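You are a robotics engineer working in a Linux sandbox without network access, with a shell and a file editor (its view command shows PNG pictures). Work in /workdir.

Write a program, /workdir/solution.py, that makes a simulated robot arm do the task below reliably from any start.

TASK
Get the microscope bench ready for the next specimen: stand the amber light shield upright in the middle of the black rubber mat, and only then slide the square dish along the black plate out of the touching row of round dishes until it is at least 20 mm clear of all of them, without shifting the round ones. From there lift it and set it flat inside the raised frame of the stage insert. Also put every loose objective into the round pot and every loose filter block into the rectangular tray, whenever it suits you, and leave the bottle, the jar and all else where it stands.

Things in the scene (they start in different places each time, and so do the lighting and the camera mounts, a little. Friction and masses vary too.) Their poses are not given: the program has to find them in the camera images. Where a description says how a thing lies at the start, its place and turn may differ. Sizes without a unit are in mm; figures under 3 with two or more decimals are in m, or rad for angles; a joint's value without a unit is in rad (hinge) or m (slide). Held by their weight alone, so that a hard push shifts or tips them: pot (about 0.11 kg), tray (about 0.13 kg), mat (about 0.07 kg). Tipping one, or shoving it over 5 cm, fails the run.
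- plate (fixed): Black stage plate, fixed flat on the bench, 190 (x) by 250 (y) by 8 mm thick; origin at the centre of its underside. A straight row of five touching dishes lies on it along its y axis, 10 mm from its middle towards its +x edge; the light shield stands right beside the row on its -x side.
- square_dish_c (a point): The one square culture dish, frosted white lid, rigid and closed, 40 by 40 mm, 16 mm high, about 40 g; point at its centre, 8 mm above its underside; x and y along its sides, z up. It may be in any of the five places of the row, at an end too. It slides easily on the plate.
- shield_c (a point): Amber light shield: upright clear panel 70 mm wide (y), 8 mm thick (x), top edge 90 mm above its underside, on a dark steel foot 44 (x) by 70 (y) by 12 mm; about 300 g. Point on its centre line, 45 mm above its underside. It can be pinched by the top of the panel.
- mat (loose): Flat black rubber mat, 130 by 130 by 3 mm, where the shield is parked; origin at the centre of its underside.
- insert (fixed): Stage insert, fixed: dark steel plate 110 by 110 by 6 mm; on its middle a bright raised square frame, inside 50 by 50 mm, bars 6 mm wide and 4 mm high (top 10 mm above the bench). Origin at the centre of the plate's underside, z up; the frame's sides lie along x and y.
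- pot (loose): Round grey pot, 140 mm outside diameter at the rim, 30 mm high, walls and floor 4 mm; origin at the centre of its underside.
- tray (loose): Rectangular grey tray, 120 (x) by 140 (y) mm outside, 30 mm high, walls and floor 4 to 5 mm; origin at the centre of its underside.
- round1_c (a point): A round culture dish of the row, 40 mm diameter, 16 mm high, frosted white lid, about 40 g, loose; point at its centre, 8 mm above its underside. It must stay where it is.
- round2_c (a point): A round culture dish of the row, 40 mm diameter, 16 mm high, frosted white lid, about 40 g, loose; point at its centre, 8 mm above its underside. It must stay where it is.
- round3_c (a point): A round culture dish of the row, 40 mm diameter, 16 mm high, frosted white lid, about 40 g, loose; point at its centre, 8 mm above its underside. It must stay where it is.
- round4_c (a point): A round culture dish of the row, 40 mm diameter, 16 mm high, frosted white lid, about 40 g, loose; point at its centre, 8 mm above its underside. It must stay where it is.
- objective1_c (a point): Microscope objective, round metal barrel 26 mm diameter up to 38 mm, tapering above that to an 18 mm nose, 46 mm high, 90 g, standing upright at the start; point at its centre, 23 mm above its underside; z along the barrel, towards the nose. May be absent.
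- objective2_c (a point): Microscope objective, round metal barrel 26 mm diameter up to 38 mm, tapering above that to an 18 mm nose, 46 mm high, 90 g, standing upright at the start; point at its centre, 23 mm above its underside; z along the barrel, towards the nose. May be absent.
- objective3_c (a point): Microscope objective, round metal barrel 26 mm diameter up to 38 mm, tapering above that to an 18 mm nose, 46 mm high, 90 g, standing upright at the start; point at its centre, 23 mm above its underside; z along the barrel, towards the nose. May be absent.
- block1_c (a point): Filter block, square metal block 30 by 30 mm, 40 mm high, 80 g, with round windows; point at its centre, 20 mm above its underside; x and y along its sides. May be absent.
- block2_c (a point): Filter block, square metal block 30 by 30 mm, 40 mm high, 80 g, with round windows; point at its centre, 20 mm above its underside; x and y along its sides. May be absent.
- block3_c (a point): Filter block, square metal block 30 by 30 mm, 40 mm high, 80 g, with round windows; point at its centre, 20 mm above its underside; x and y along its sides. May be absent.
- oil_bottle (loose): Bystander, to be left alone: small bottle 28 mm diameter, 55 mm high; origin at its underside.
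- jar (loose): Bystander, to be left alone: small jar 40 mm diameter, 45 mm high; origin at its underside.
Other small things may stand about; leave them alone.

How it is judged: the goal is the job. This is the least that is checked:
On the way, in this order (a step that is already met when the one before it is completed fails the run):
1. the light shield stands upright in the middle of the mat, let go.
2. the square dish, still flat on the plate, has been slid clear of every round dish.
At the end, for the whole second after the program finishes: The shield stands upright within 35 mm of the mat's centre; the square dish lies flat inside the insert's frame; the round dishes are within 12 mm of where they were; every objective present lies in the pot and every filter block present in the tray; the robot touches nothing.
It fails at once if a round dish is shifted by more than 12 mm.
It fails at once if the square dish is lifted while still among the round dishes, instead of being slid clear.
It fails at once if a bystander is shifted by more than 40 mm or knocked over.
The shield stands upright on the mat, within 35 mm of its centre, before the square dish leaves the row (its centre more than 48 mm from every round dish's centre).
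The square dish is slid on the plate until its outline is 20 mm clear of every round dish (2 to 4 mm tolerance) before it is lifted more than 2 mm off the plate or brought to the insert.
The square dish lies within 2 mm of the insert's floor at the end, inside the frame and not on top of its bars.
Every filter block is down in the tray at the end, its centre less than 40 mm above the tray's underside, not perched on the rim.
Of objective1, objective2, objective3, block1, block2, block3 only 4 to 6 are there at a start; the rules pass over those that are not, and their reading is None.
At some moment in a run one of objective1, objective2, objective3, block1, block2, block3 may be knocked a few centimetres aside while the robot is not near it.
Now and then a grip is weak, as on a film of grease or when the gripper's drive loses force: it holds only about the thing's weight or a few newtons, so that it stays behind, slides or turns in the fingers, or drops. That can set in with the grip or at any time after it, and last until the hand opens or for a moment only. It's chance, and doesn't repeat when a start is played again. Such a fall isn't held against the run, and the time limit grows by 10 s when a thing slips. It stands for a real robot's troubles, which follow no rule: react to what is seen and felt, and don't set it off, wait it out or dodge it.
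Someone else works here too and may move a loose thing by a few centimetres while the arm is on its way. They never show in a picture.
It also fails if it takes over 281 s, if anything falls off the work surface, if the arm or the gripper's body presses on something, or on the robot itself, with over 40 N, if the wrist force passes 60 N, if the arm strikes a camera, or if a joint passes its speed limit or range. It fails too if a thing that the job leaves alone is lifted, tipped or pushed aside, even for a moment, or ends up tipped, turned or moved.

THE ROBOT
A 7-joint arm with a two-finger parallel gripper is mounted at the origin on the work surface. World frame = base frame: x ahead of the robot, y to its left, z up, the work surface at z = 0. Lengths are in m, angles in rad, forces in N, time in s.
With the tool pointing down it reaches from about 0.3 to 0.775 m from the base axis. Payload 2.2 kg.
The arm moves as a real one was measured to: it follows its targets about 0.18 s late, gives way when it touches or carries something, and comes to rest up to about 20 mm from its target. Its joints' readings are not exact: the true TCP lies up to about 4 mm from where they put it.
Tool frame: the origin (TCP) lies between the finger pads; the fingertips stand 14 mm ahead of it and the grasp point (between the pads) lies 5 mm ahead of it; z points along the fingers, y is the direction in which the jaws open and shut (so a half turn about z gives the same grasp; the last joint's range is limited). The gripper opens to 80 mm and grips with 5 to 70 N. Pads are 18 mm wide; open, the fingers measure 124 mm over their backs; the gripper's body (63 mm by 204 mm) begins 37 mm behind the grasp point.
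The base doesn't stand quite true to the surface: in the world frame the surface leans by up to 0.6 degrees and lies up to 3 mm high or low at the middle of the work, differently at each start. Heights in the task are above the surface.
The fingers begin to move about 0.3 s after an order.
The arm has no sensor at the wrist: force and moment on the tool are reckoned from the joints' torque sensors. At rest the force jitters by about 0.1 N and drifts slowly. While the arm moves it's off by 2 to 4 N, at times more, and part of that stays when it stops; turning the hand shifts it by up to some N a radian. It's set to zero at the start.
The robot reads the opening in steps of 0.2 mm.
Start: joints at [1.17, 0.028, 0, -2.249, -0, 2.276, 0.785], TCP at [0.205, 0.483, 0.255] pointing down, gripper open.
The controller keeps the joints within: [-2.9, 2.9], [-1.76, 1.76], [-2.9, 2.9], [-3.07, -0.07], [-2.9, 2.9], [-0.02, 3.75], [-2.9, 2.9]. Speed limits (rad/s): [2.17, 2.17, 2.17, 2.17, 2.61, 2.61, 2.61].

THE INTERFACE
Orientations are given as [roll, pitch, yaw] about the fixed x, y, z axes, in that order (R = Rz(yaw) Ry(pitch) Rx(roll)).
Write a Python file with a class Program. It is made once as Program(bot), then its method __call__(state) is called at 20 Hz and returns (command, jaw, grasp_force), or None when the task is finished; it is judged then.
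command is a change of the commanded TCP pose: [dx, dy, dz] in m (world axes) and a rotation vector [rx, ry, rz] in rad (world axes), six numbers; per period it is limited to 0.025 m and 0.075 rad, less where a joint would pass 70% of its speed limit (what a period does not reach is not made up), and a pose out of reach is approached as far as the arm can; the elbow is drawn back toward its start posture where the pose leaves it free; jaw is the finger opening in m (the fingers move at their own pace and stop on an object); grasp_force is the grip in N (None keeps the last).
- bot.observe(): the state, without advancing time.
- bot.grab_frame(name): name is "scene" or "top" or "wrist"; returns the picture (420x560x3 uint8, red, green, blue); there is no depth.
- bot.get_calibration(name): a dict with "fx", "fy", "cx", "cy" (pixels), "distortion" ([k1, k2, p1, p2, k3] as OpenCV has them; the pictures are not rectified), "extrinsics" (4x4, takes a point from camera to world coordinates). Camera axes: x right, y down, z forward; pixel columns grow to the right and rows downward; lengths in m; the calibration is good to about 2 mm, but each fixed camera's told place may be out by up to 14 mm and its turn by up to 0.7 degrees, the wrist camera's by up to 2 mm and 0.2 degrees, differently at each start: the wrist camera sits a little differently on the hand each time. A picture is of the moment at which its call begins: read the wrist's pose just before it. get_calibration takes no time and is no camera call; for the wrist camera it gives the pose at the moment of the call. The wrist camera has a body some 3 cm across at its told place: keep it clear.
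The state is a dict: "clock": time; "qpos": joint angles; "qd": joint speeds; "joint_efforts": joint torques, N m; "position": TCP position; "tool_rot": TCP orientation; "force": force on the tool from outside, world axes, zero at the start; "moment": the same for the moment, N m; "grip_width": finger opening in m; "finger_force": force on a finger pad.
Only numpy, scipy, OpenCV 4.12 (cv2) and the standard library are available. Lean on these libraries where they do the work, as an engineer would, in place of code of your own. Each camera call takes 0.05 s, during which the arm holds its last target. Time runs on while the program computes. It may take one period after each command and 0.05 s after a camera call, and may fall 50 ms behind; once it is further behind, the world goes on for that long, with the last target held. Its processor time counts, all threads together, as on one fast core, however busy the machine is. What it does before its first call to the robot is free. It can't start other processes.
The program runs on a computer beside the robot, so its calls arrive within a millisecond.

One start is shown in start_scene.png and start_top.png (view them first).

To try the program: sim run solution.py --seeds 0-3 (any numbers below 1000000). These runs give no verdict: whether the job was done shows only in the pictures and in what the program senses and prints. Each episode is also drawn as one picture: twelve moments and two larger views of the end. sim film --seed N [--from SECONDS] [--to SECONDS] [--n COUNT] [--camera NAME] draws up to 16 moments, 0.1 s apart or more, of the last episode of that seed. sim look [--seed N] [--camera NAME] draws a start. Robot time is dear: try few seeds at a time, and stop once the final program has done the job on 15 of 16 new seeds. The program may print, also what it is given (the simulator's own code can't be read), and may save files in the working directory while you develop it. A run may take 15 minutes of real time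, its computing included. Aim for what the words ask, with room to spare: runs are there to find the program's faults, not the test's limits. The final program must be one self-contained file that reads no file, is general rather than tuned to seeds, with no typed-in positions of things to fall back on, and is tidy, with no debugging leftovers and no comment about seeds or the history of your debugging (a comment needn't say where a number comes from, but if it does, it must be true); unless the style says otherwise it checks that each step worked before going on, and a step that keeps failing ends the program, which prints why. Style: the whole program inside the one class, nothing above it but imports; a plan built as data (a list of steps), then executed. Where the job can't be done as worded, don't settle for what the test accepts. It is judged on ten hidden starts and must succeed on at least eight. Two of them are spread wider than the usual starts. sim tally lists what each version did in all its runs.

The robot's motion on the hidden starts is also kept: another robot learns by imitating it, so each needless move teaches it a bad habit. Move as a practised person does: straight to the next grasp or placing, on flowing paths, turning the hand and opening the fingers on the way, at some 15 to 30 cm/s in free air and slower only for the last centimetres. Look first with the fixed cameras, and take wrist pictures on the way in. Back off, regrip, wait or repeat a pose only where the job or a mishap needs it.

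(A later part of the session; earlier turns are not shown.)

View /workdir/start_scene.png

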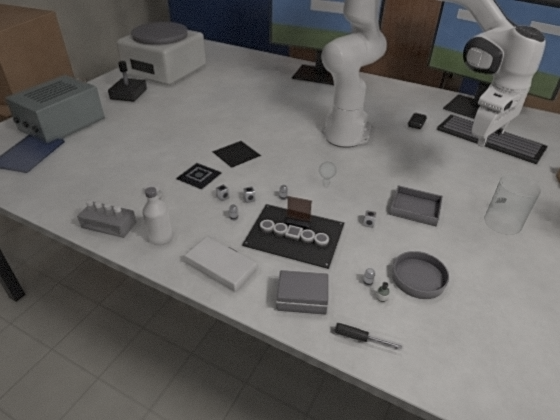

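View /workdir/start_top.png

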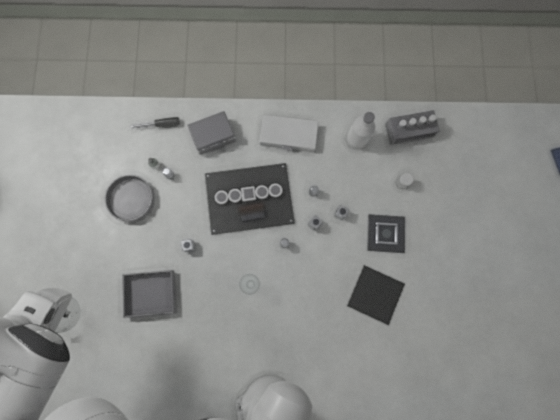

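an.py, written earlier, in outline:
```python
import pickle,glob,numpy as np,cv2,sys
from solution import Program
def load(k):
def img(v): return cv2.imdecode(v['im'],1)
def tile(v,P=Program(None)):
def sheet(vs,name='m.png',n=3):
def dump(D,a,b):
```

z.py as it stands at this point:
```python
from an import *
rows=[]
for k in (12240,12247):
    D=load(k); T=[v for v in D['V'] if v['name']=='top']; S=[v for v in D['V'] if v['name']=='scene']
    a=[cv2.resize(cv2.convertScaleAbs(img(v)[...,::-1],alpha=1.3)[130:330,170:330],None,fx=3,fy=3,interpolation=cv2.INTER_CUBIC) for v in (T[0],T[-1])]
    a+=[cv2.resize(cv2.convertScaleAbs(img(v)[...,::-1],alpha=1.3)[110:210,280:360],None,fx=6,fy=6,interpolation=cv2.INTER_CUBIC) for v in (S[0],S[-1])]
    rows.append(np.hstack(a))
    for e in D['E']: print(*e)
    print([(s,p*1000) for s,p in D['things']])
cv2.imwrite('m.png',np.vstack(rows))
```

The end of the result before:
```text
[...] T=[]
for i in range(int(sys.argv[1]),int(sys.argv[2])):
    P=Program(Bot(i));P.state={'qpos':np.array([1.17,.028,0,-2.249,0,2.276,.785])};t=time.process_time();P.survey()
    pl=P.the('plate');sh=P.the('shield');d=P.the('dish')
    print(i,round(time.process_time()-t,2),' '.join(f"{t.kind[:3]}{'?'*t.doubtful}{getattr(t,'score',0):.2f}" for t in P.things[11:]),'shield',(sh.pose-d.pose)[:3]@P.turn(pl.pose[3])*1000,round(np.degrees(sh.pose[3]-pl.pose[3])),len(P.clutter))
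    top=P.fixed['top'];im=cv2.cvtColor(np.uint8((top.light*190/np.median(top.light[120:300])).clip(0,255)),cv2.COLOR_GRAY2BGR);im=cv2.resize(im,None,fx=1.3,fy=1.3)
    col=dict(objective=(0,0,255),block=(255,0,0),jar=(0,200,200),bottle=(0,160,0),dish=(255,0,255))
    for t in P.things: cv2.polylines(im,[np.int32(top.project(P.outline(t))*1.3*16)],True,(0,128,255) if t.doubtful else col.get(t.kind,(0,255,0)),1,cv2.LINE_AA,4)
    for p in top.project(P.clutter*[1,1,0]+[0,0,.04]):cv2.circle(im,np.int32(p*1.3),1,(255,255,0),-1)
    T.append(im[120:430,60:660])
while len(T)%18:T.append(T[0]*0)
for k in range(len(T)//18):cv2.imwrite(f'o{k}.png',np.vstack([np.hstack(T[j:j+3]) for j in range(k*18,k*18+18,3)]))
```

View /workdir/pics/part_0_5.png

```bash
cd /workdir && OMP_NUM_THREADS=1 python3 off.py 0 36
```

View /workdir/o0.png

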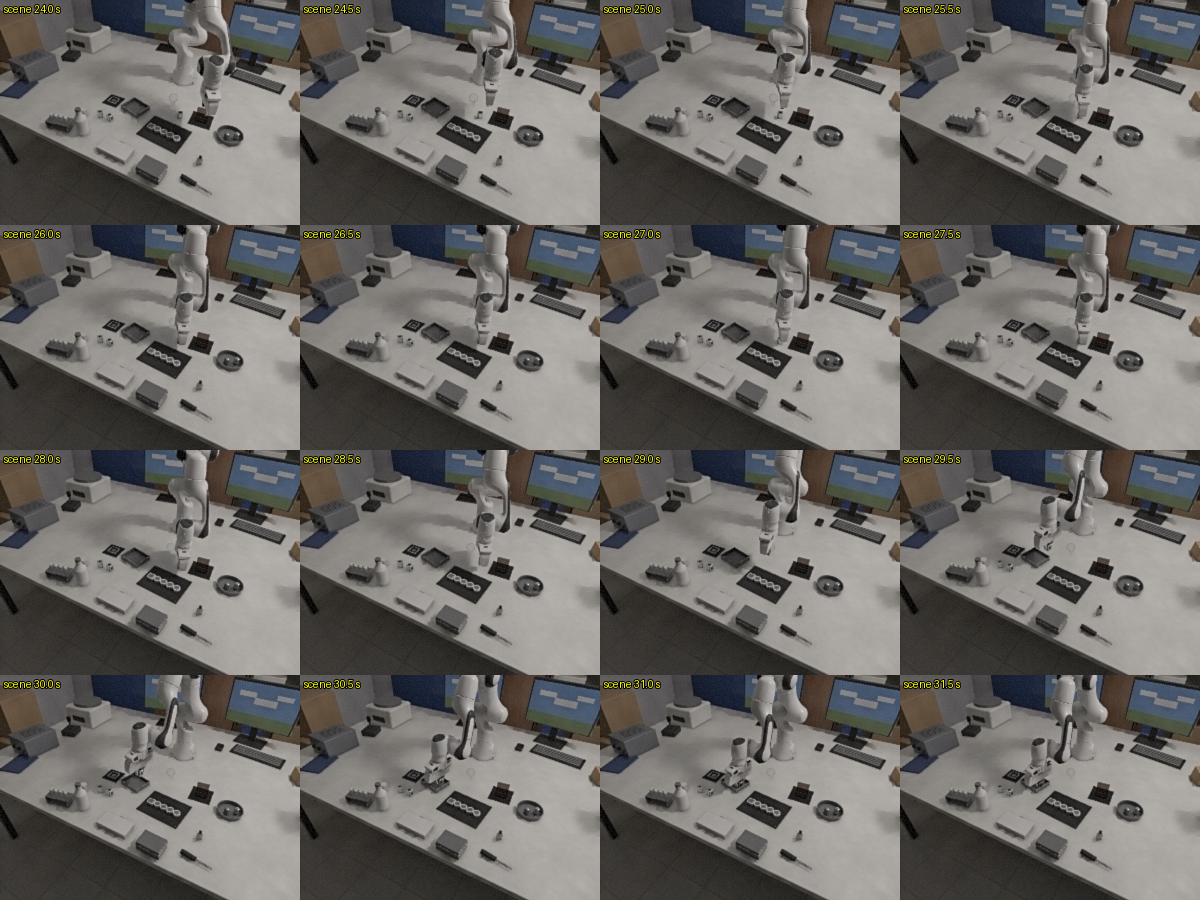

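```text
0 1.46 bot0.00 blo0.00 blo0.00 blo0.00 jar0.00 obj0.00 obj0.00 obj0.00 shield [-52.31  17.46   0.  ] 3 542
1 1.31 bot0.00 blo0.00 blo0.00 obj0.00 obj0.00 jar0.00 shield [-55.96  -8.33   0.  ] 9 527
2 1.49 bot0.00 blo0.00 blo0.00 blo0.00 obj0.00 obj0.00 jar0.00 obj?0.00 shield [-60.19  19.75   0.  ] 11 525
3 1.61 bot0.00 blo0.00 blo0.00 blo0.00 jar0.00 obj0.00 obj0.00 obj0.00 shield [-66.76   5.68   0.  ] -9 607
4 1.32 bot0.00 blo0.00 blo0.00 blo0.00 obj0.00 obj0.00 jar0.00 shield [-59.43  10.67   0.  ] -3 501
5 1.55 bot0.00 blo0.00 blo0.00 blo0.00 jar0.00 obj0.00 obj0.00 shield [-49.44  13.36   0.  ] 0 551
6 1.29 bot0.00 blo0.00 blo0.00 jar0.00 obj0.00 obj0.00 shield [-58.1    1.66   0.  ] 0 445
7 1.56 bot0.00 blo0.00 blo0.00 blo0.00 obj0.00 obj0.00 obj0.00 jar0.00 shield [-57.33  16.42   0.  ] 0 601
8 1.21 bot0.00 blo0.00 blo0.00 blo0.00 obj0.00 obj0.00 obj0.00 jar0.00 shield [-57.51   3.83   0.  ] 6 535
9 1.31 bot0.00 blo0.00 blo0.00 blo0.00 jar0.00 obj0.00 obj0.00 shield [-70.14  14.66   0.  ] 3 578
10 1.37 bot0.00 blo0.00 blo0.00 blo0.00 jar0.00 obj0.00 obj0.00 shield [-63.27   6.08   0.  ] 0 553
11 1.41 bot0.00 blo0.00 blo0.00 blo0.00 jar0.00 obj0.00 obj0.00 obj0.00 shield [-59.39   9.56   0.  ] -6 602
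12 1.42 bot0.00 blo0.00 blo0.00 obj0.00 obj0.00 jar0.00 shield [-51.17  -4.93   0.  ] 3 542
13 1.39 bot0.00 blo0.00 blo0.00 blo0.00 jar0.00 obj0.00 obj0.00 obj0.00 shield [-56.04  16.63   0.  ] -6 542
14 1.57 bot0.00 blo0.00 blo0.00 obj0.00 obj0.00 obj0.00 jar0.00 shield [-51.64 -14.31   0.  ] 9 588
15 1.49 bot0.00 blo0.00 blo0.00 blo0.00 obj0.00 obj0.00 obj0.00 jar0.00 shield [-54.3   -7.73   0.  ] -6 586
16 1.45 bot0.00 blo0.00 blo0.00 jar0.00 obj0.00 obj0.00 shield [-68.35   3.72   0.  ] 0 564
17 1.38 bot0.00 blo0.00 blo0.00 obj0.00 obj0.00 jar0.00 shield [-57.32 -10.38   0.  ] 0 620
18 1.54 bot0.00 blo0.00 blo0.00 jar0.00 obj0.00 obj0.00 shield [-67.28 -14.54   0.  ] 6 572
19 1.4 bot0.00 blo0.00 blo0.00 blo0.00 obj0.00 obj0.00 obj0.00 jar0.00 shield [-55.6   16.61   0.  ] 0 598
20 1.48 bot0.00 blo0.00 blo0.00 jar0.00 obj0.00 obj0.00 shield [-59.8   14.11   0.  ] -6 572
21 1.31 bot0.00 blo0.00 blo0.00 obj0.00 obj0.00 obj0.00 jar0.00 shield [-60.    -5.75   0.  ] 3 517
22 1.55 bot0.00 blo0.00 blo0.00 blo0.00 jar0.00 obj0.00 shield [-53.45 -31.98   0.  ] 9 619
23 1.59 bot0.00 blo0.00 blo0.00 blo0.00 obj0.00 obj0.00 obj0.00 jar0.00 shield [-52.97  10.     0.  ] 6 571
24 1.56 bot0.00 blo0.00 blo0.00 blo0.00 jar0.00 obj0.00 obj0.00 obj0.00 shield [-54.1  -14.99   0.  ] 0 625
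25 1.57 bot0.00 blo0.00 blo0.00 blo0.00 obj0.00 obj0.00 obj0.00 jar0.00 shield [-53.94 -16.16   0.  ] -3 541
26 1.47 bot0.00 blo0.00 blo0.00 jar0.00 obj0.00 obj0.00 obj0.00 shield [-58.43   5.71   0.  ] -3 540
27 1.59 bot0.00 blo0.00 blo0.00 blo0.00 obj0.00 obj0.00 obj0.00 jar0.00 shield [-59.18  26.5    0.  ] -3 592
28 1.54 bot0.00 blo0.00 obj0.00 obj0.00 obj0.00 jar0.00 shield [-57.58  19.23   0.  ] 3 527
29 1.51 bot0.00 blo0.00 blo0.00 blo0.00 jar0.00 obj0.00 obj0.00 shield [-54.44   3.75   0.  ] -3 508
30 1.51 bot0.00 blo0.00 blo0.00 blo0.00 obj0.00 obj0.00 obj0.00 jar0.00 shield [-49.19  15.88   0.  ] -3 601
31 1.5 bot0.00 blo0.00 blo0.00 blo0.00 jar0.00 obj0.00 obj0.00 shield [-57.92 -12.04   0.  ] 3 593
32 1.5 bot0.00 blo0.00 blo0.00 obj0.00 obj0.00 obj0.00 jar0.00 shield [-59.42  -6.7    0.  ] 0 614
33 1.52 bot0.00 blo0.00 blo0.00 blo0.00 jar0.00 obj0.00 obj0.00 obj0.00 shield [-60.78 -10.19   0.  ] 6 511
34 1.52 bot0.00 blo0.00 blo0.00 blo0.00 obj0.00 obj0.00 jar0.00 shield [-52.76   3.07   0.  ] 3 576
35 1.41 bot0.00 blo0.00 blo0.00 blo0.00 obj0.00 obj0.00 obj0.00 jar0.00 shield [-52.57  15.51   0.  ] -6 524
```

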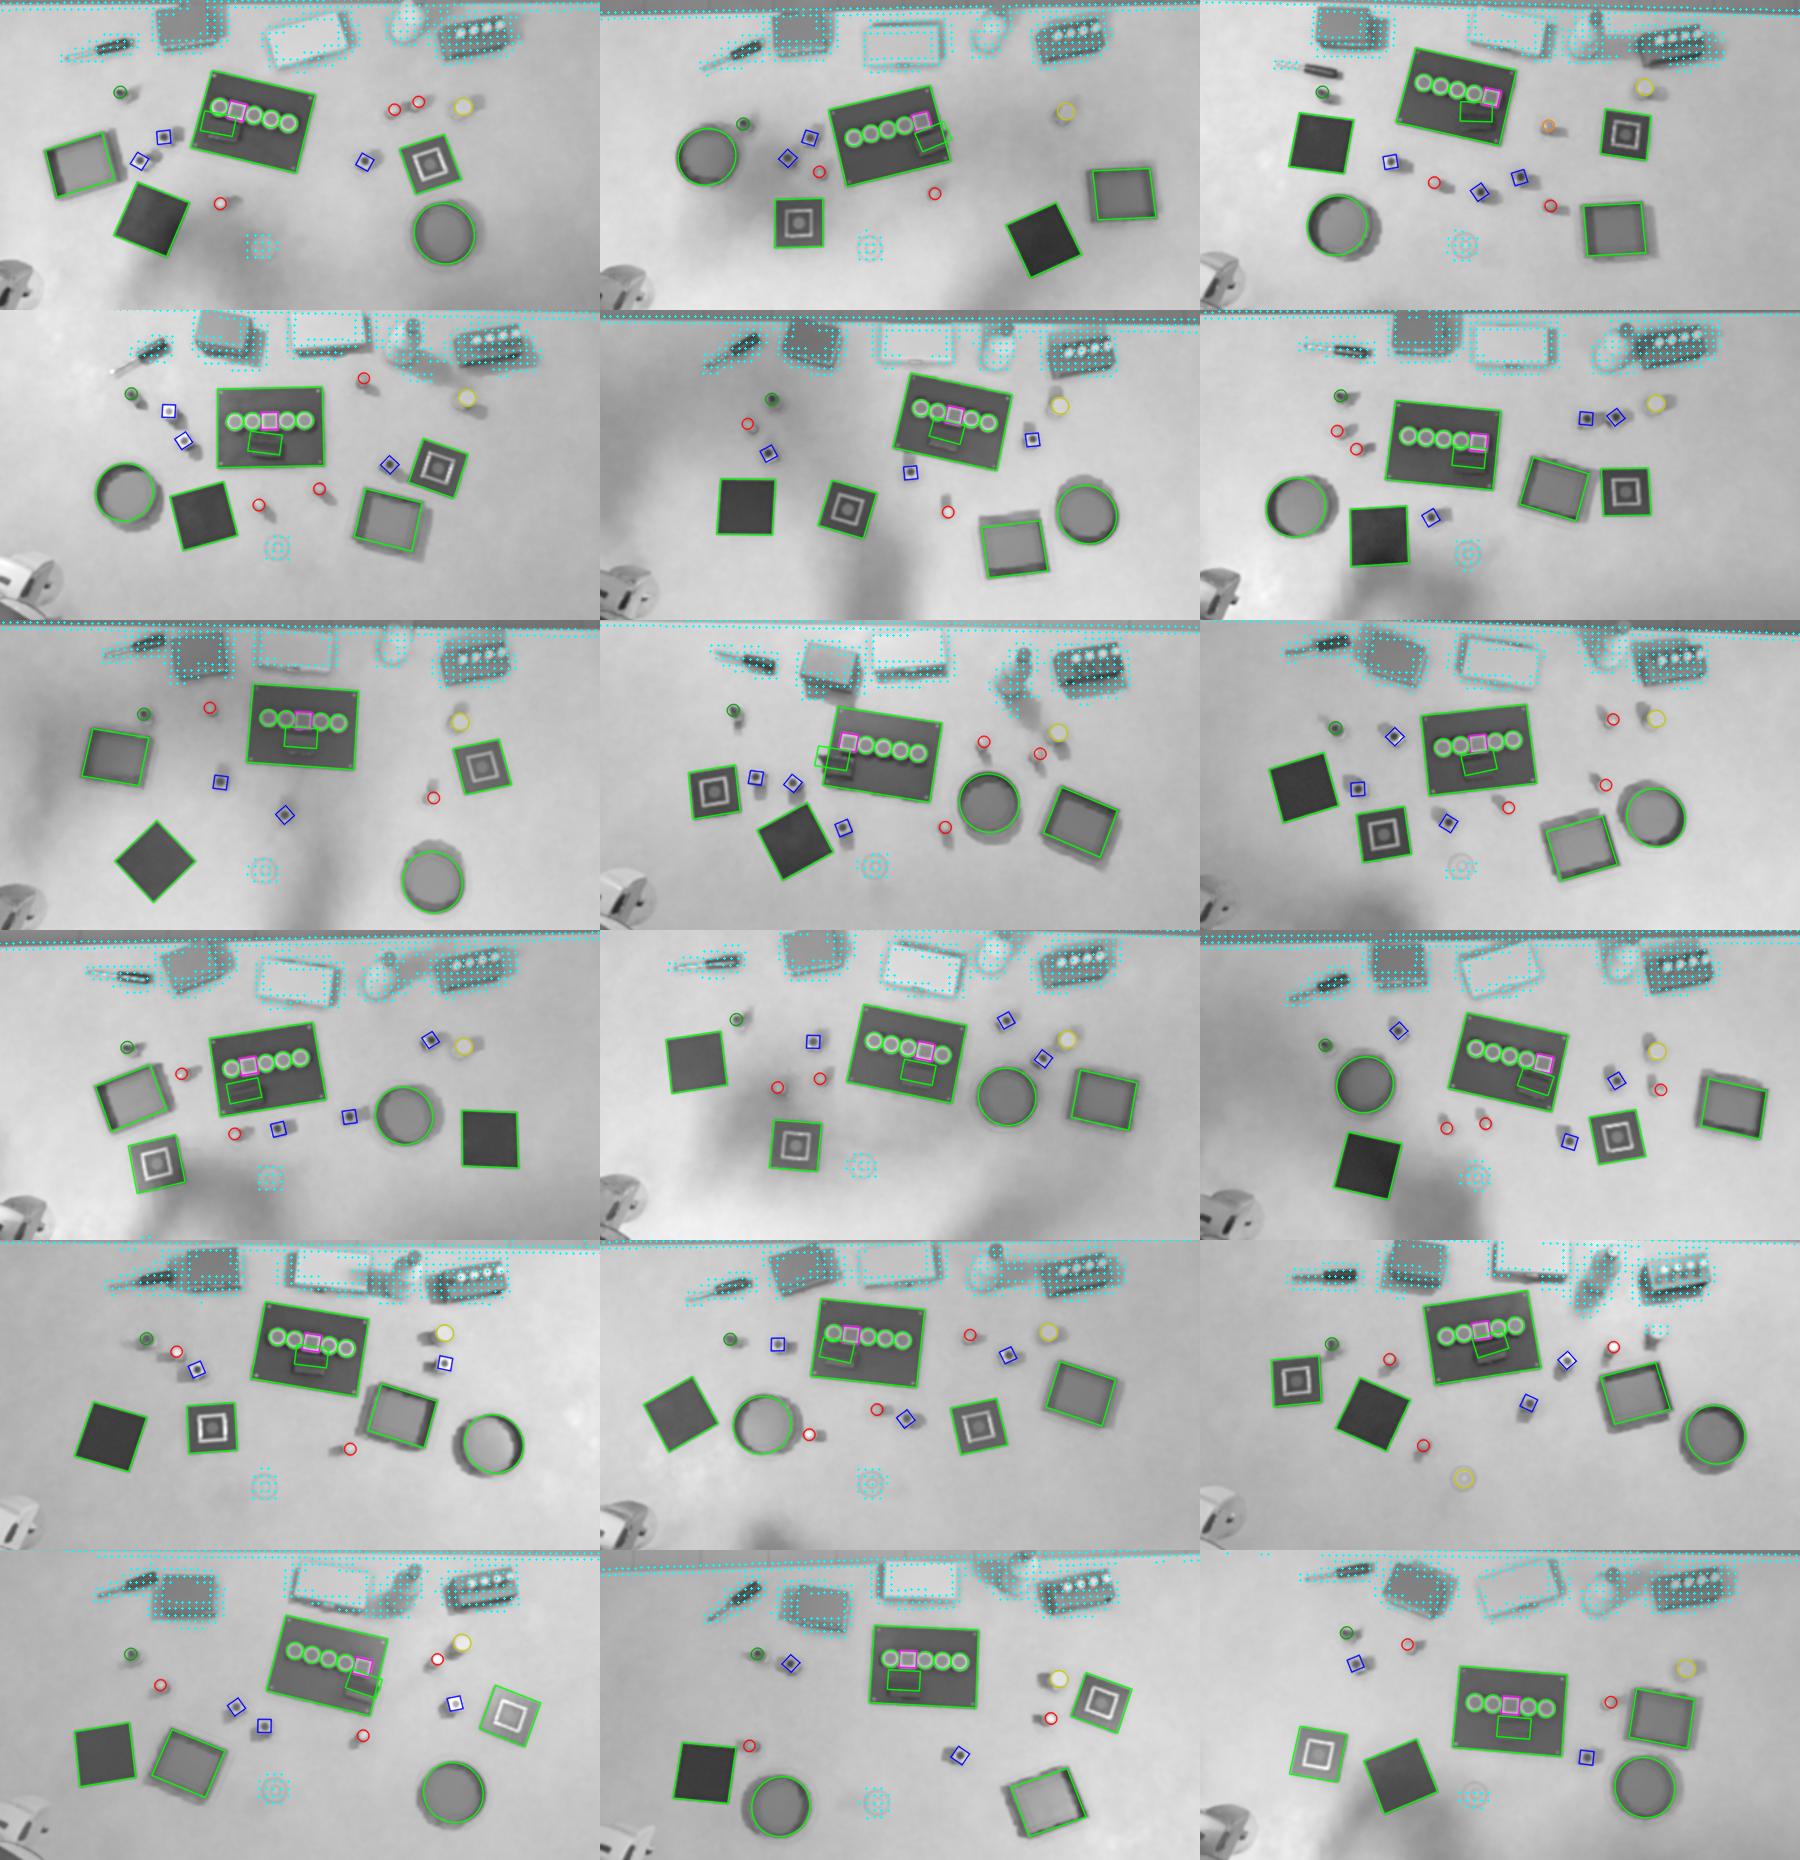

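View /workdir/o1.png

```bash
cd /workdir && cat > z.py <<'E'
from an import *
P=Program(None)
out=[]
for k in (12240,12241,12247):
    D=load(k); c=[]
    for v in D['V']:
        if v['name']=='wrist':
            w=P.View(v['cal']); p=np.array([.32,.05,.05]); px=w.project(p)
            if 30<px[0]<530 and 30<px[1]<390: c.append((np.hypot(*(px-[280,210])),v))
    c.sort(key=lambda a:a[0]); out+=[a[1] for a in c[:3]]
    print(k,len(c))
sheet(out)
E
python3 z.py
```

View /workdir/m.png

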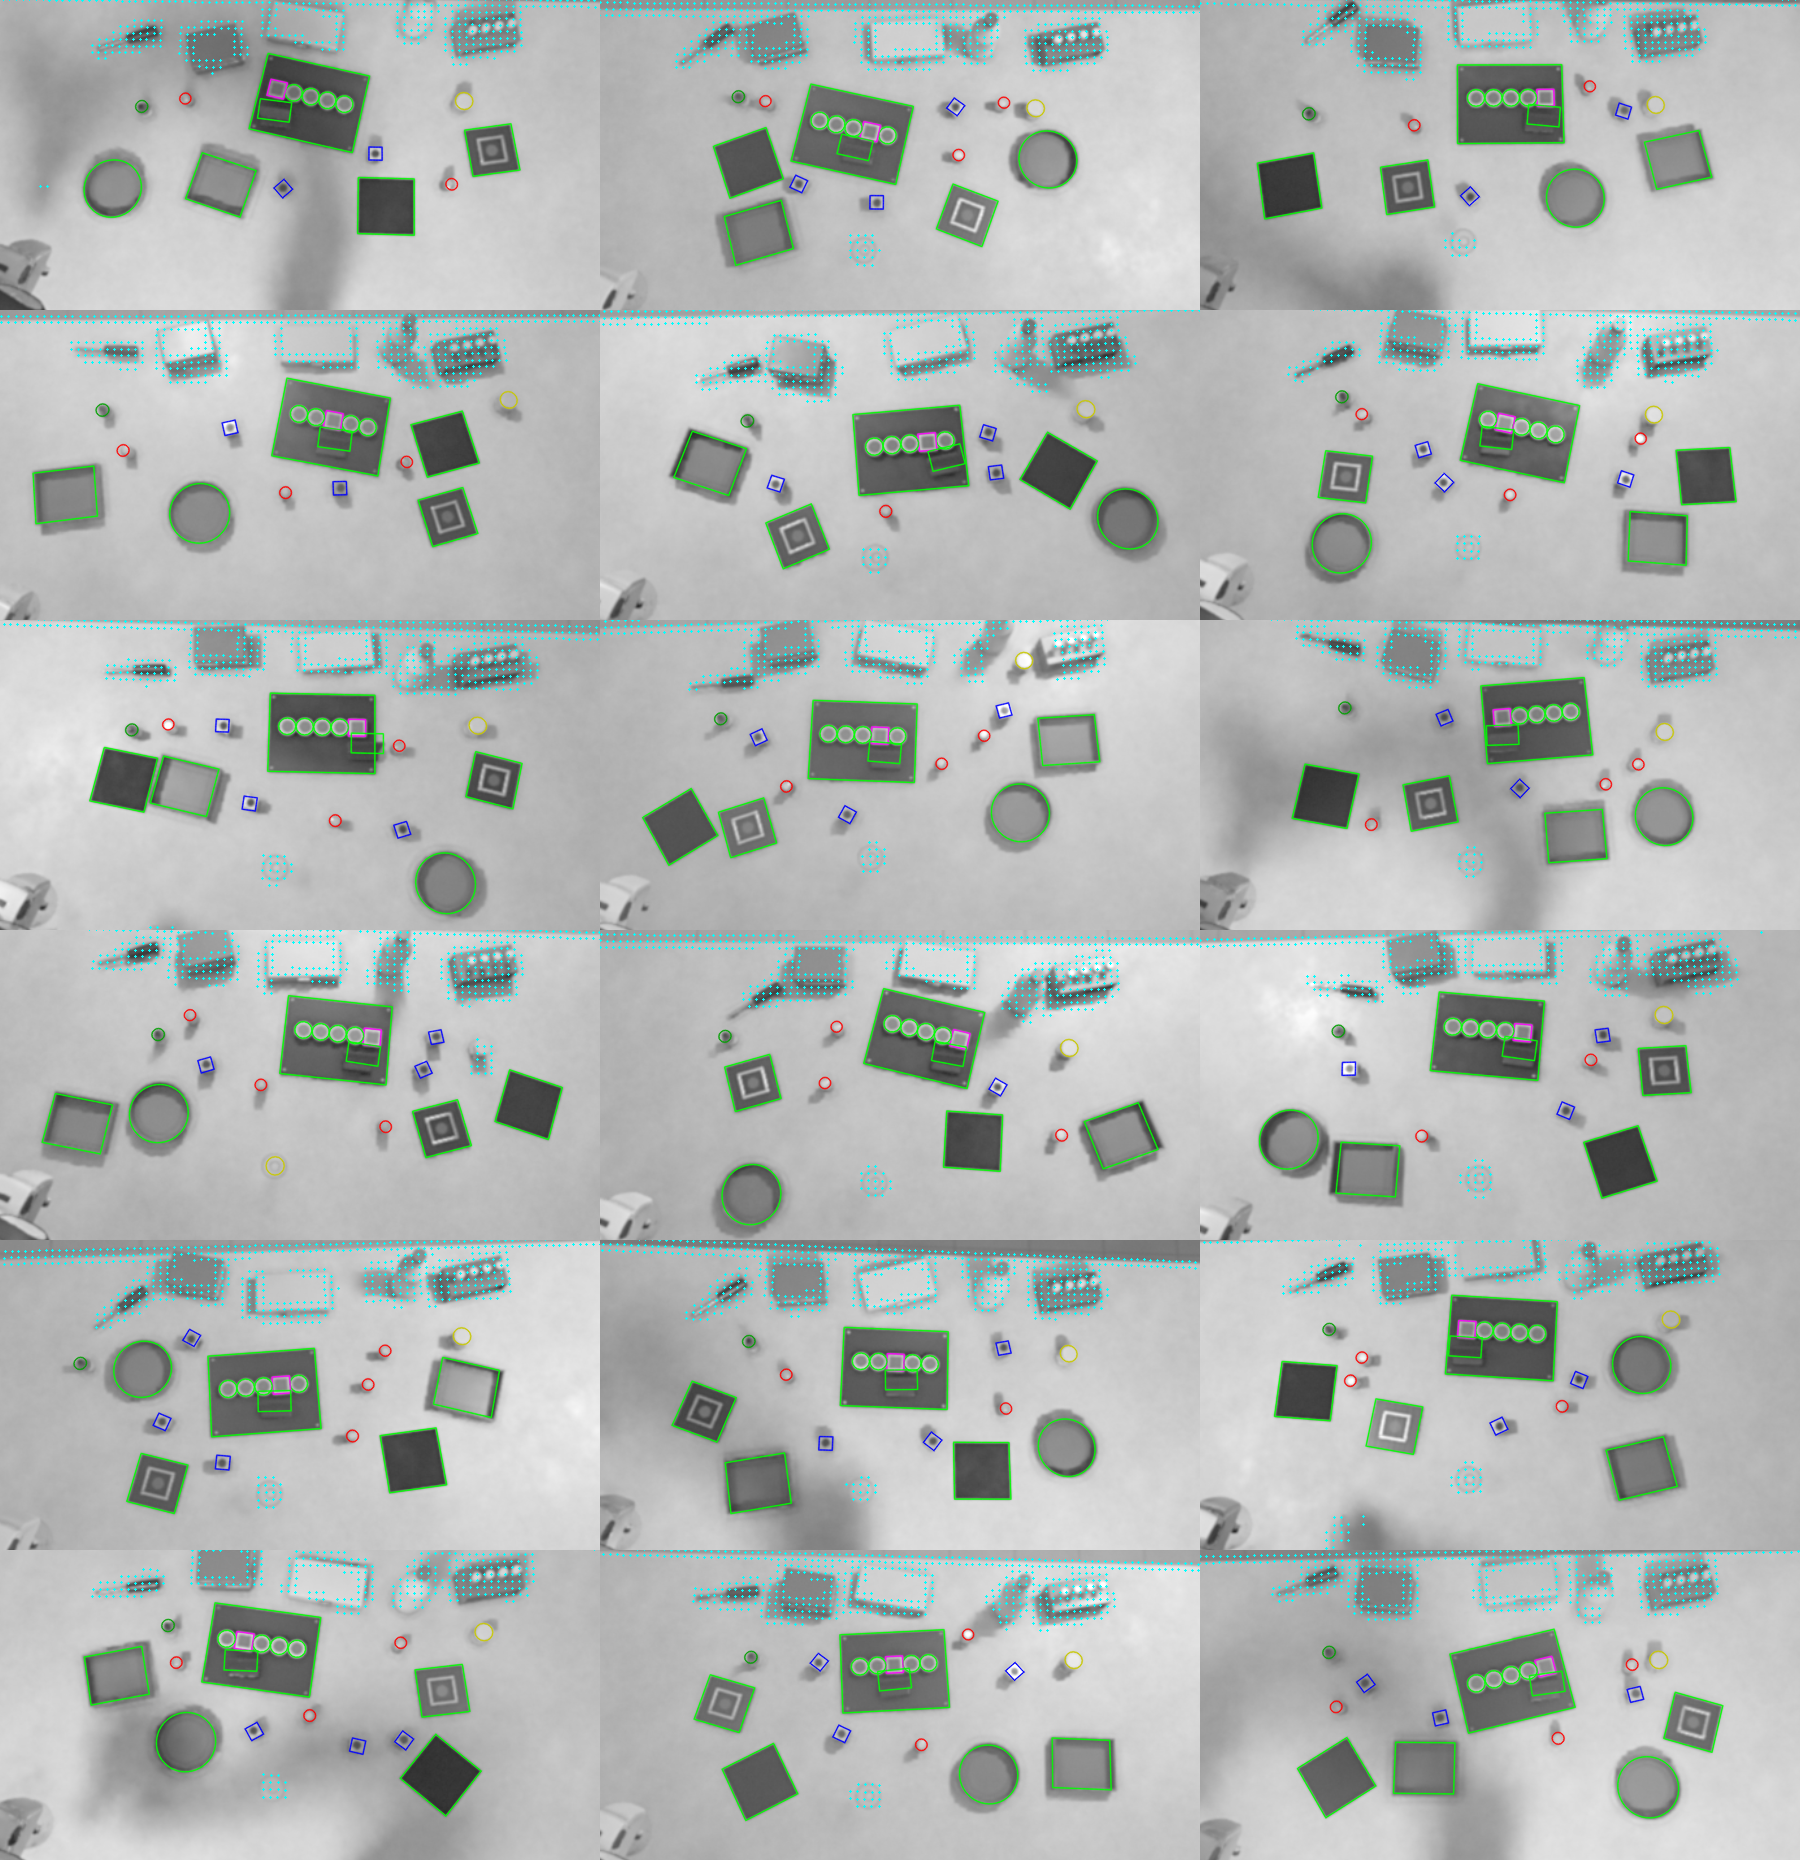

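```text
12240 4
12241 1
12247 3
```

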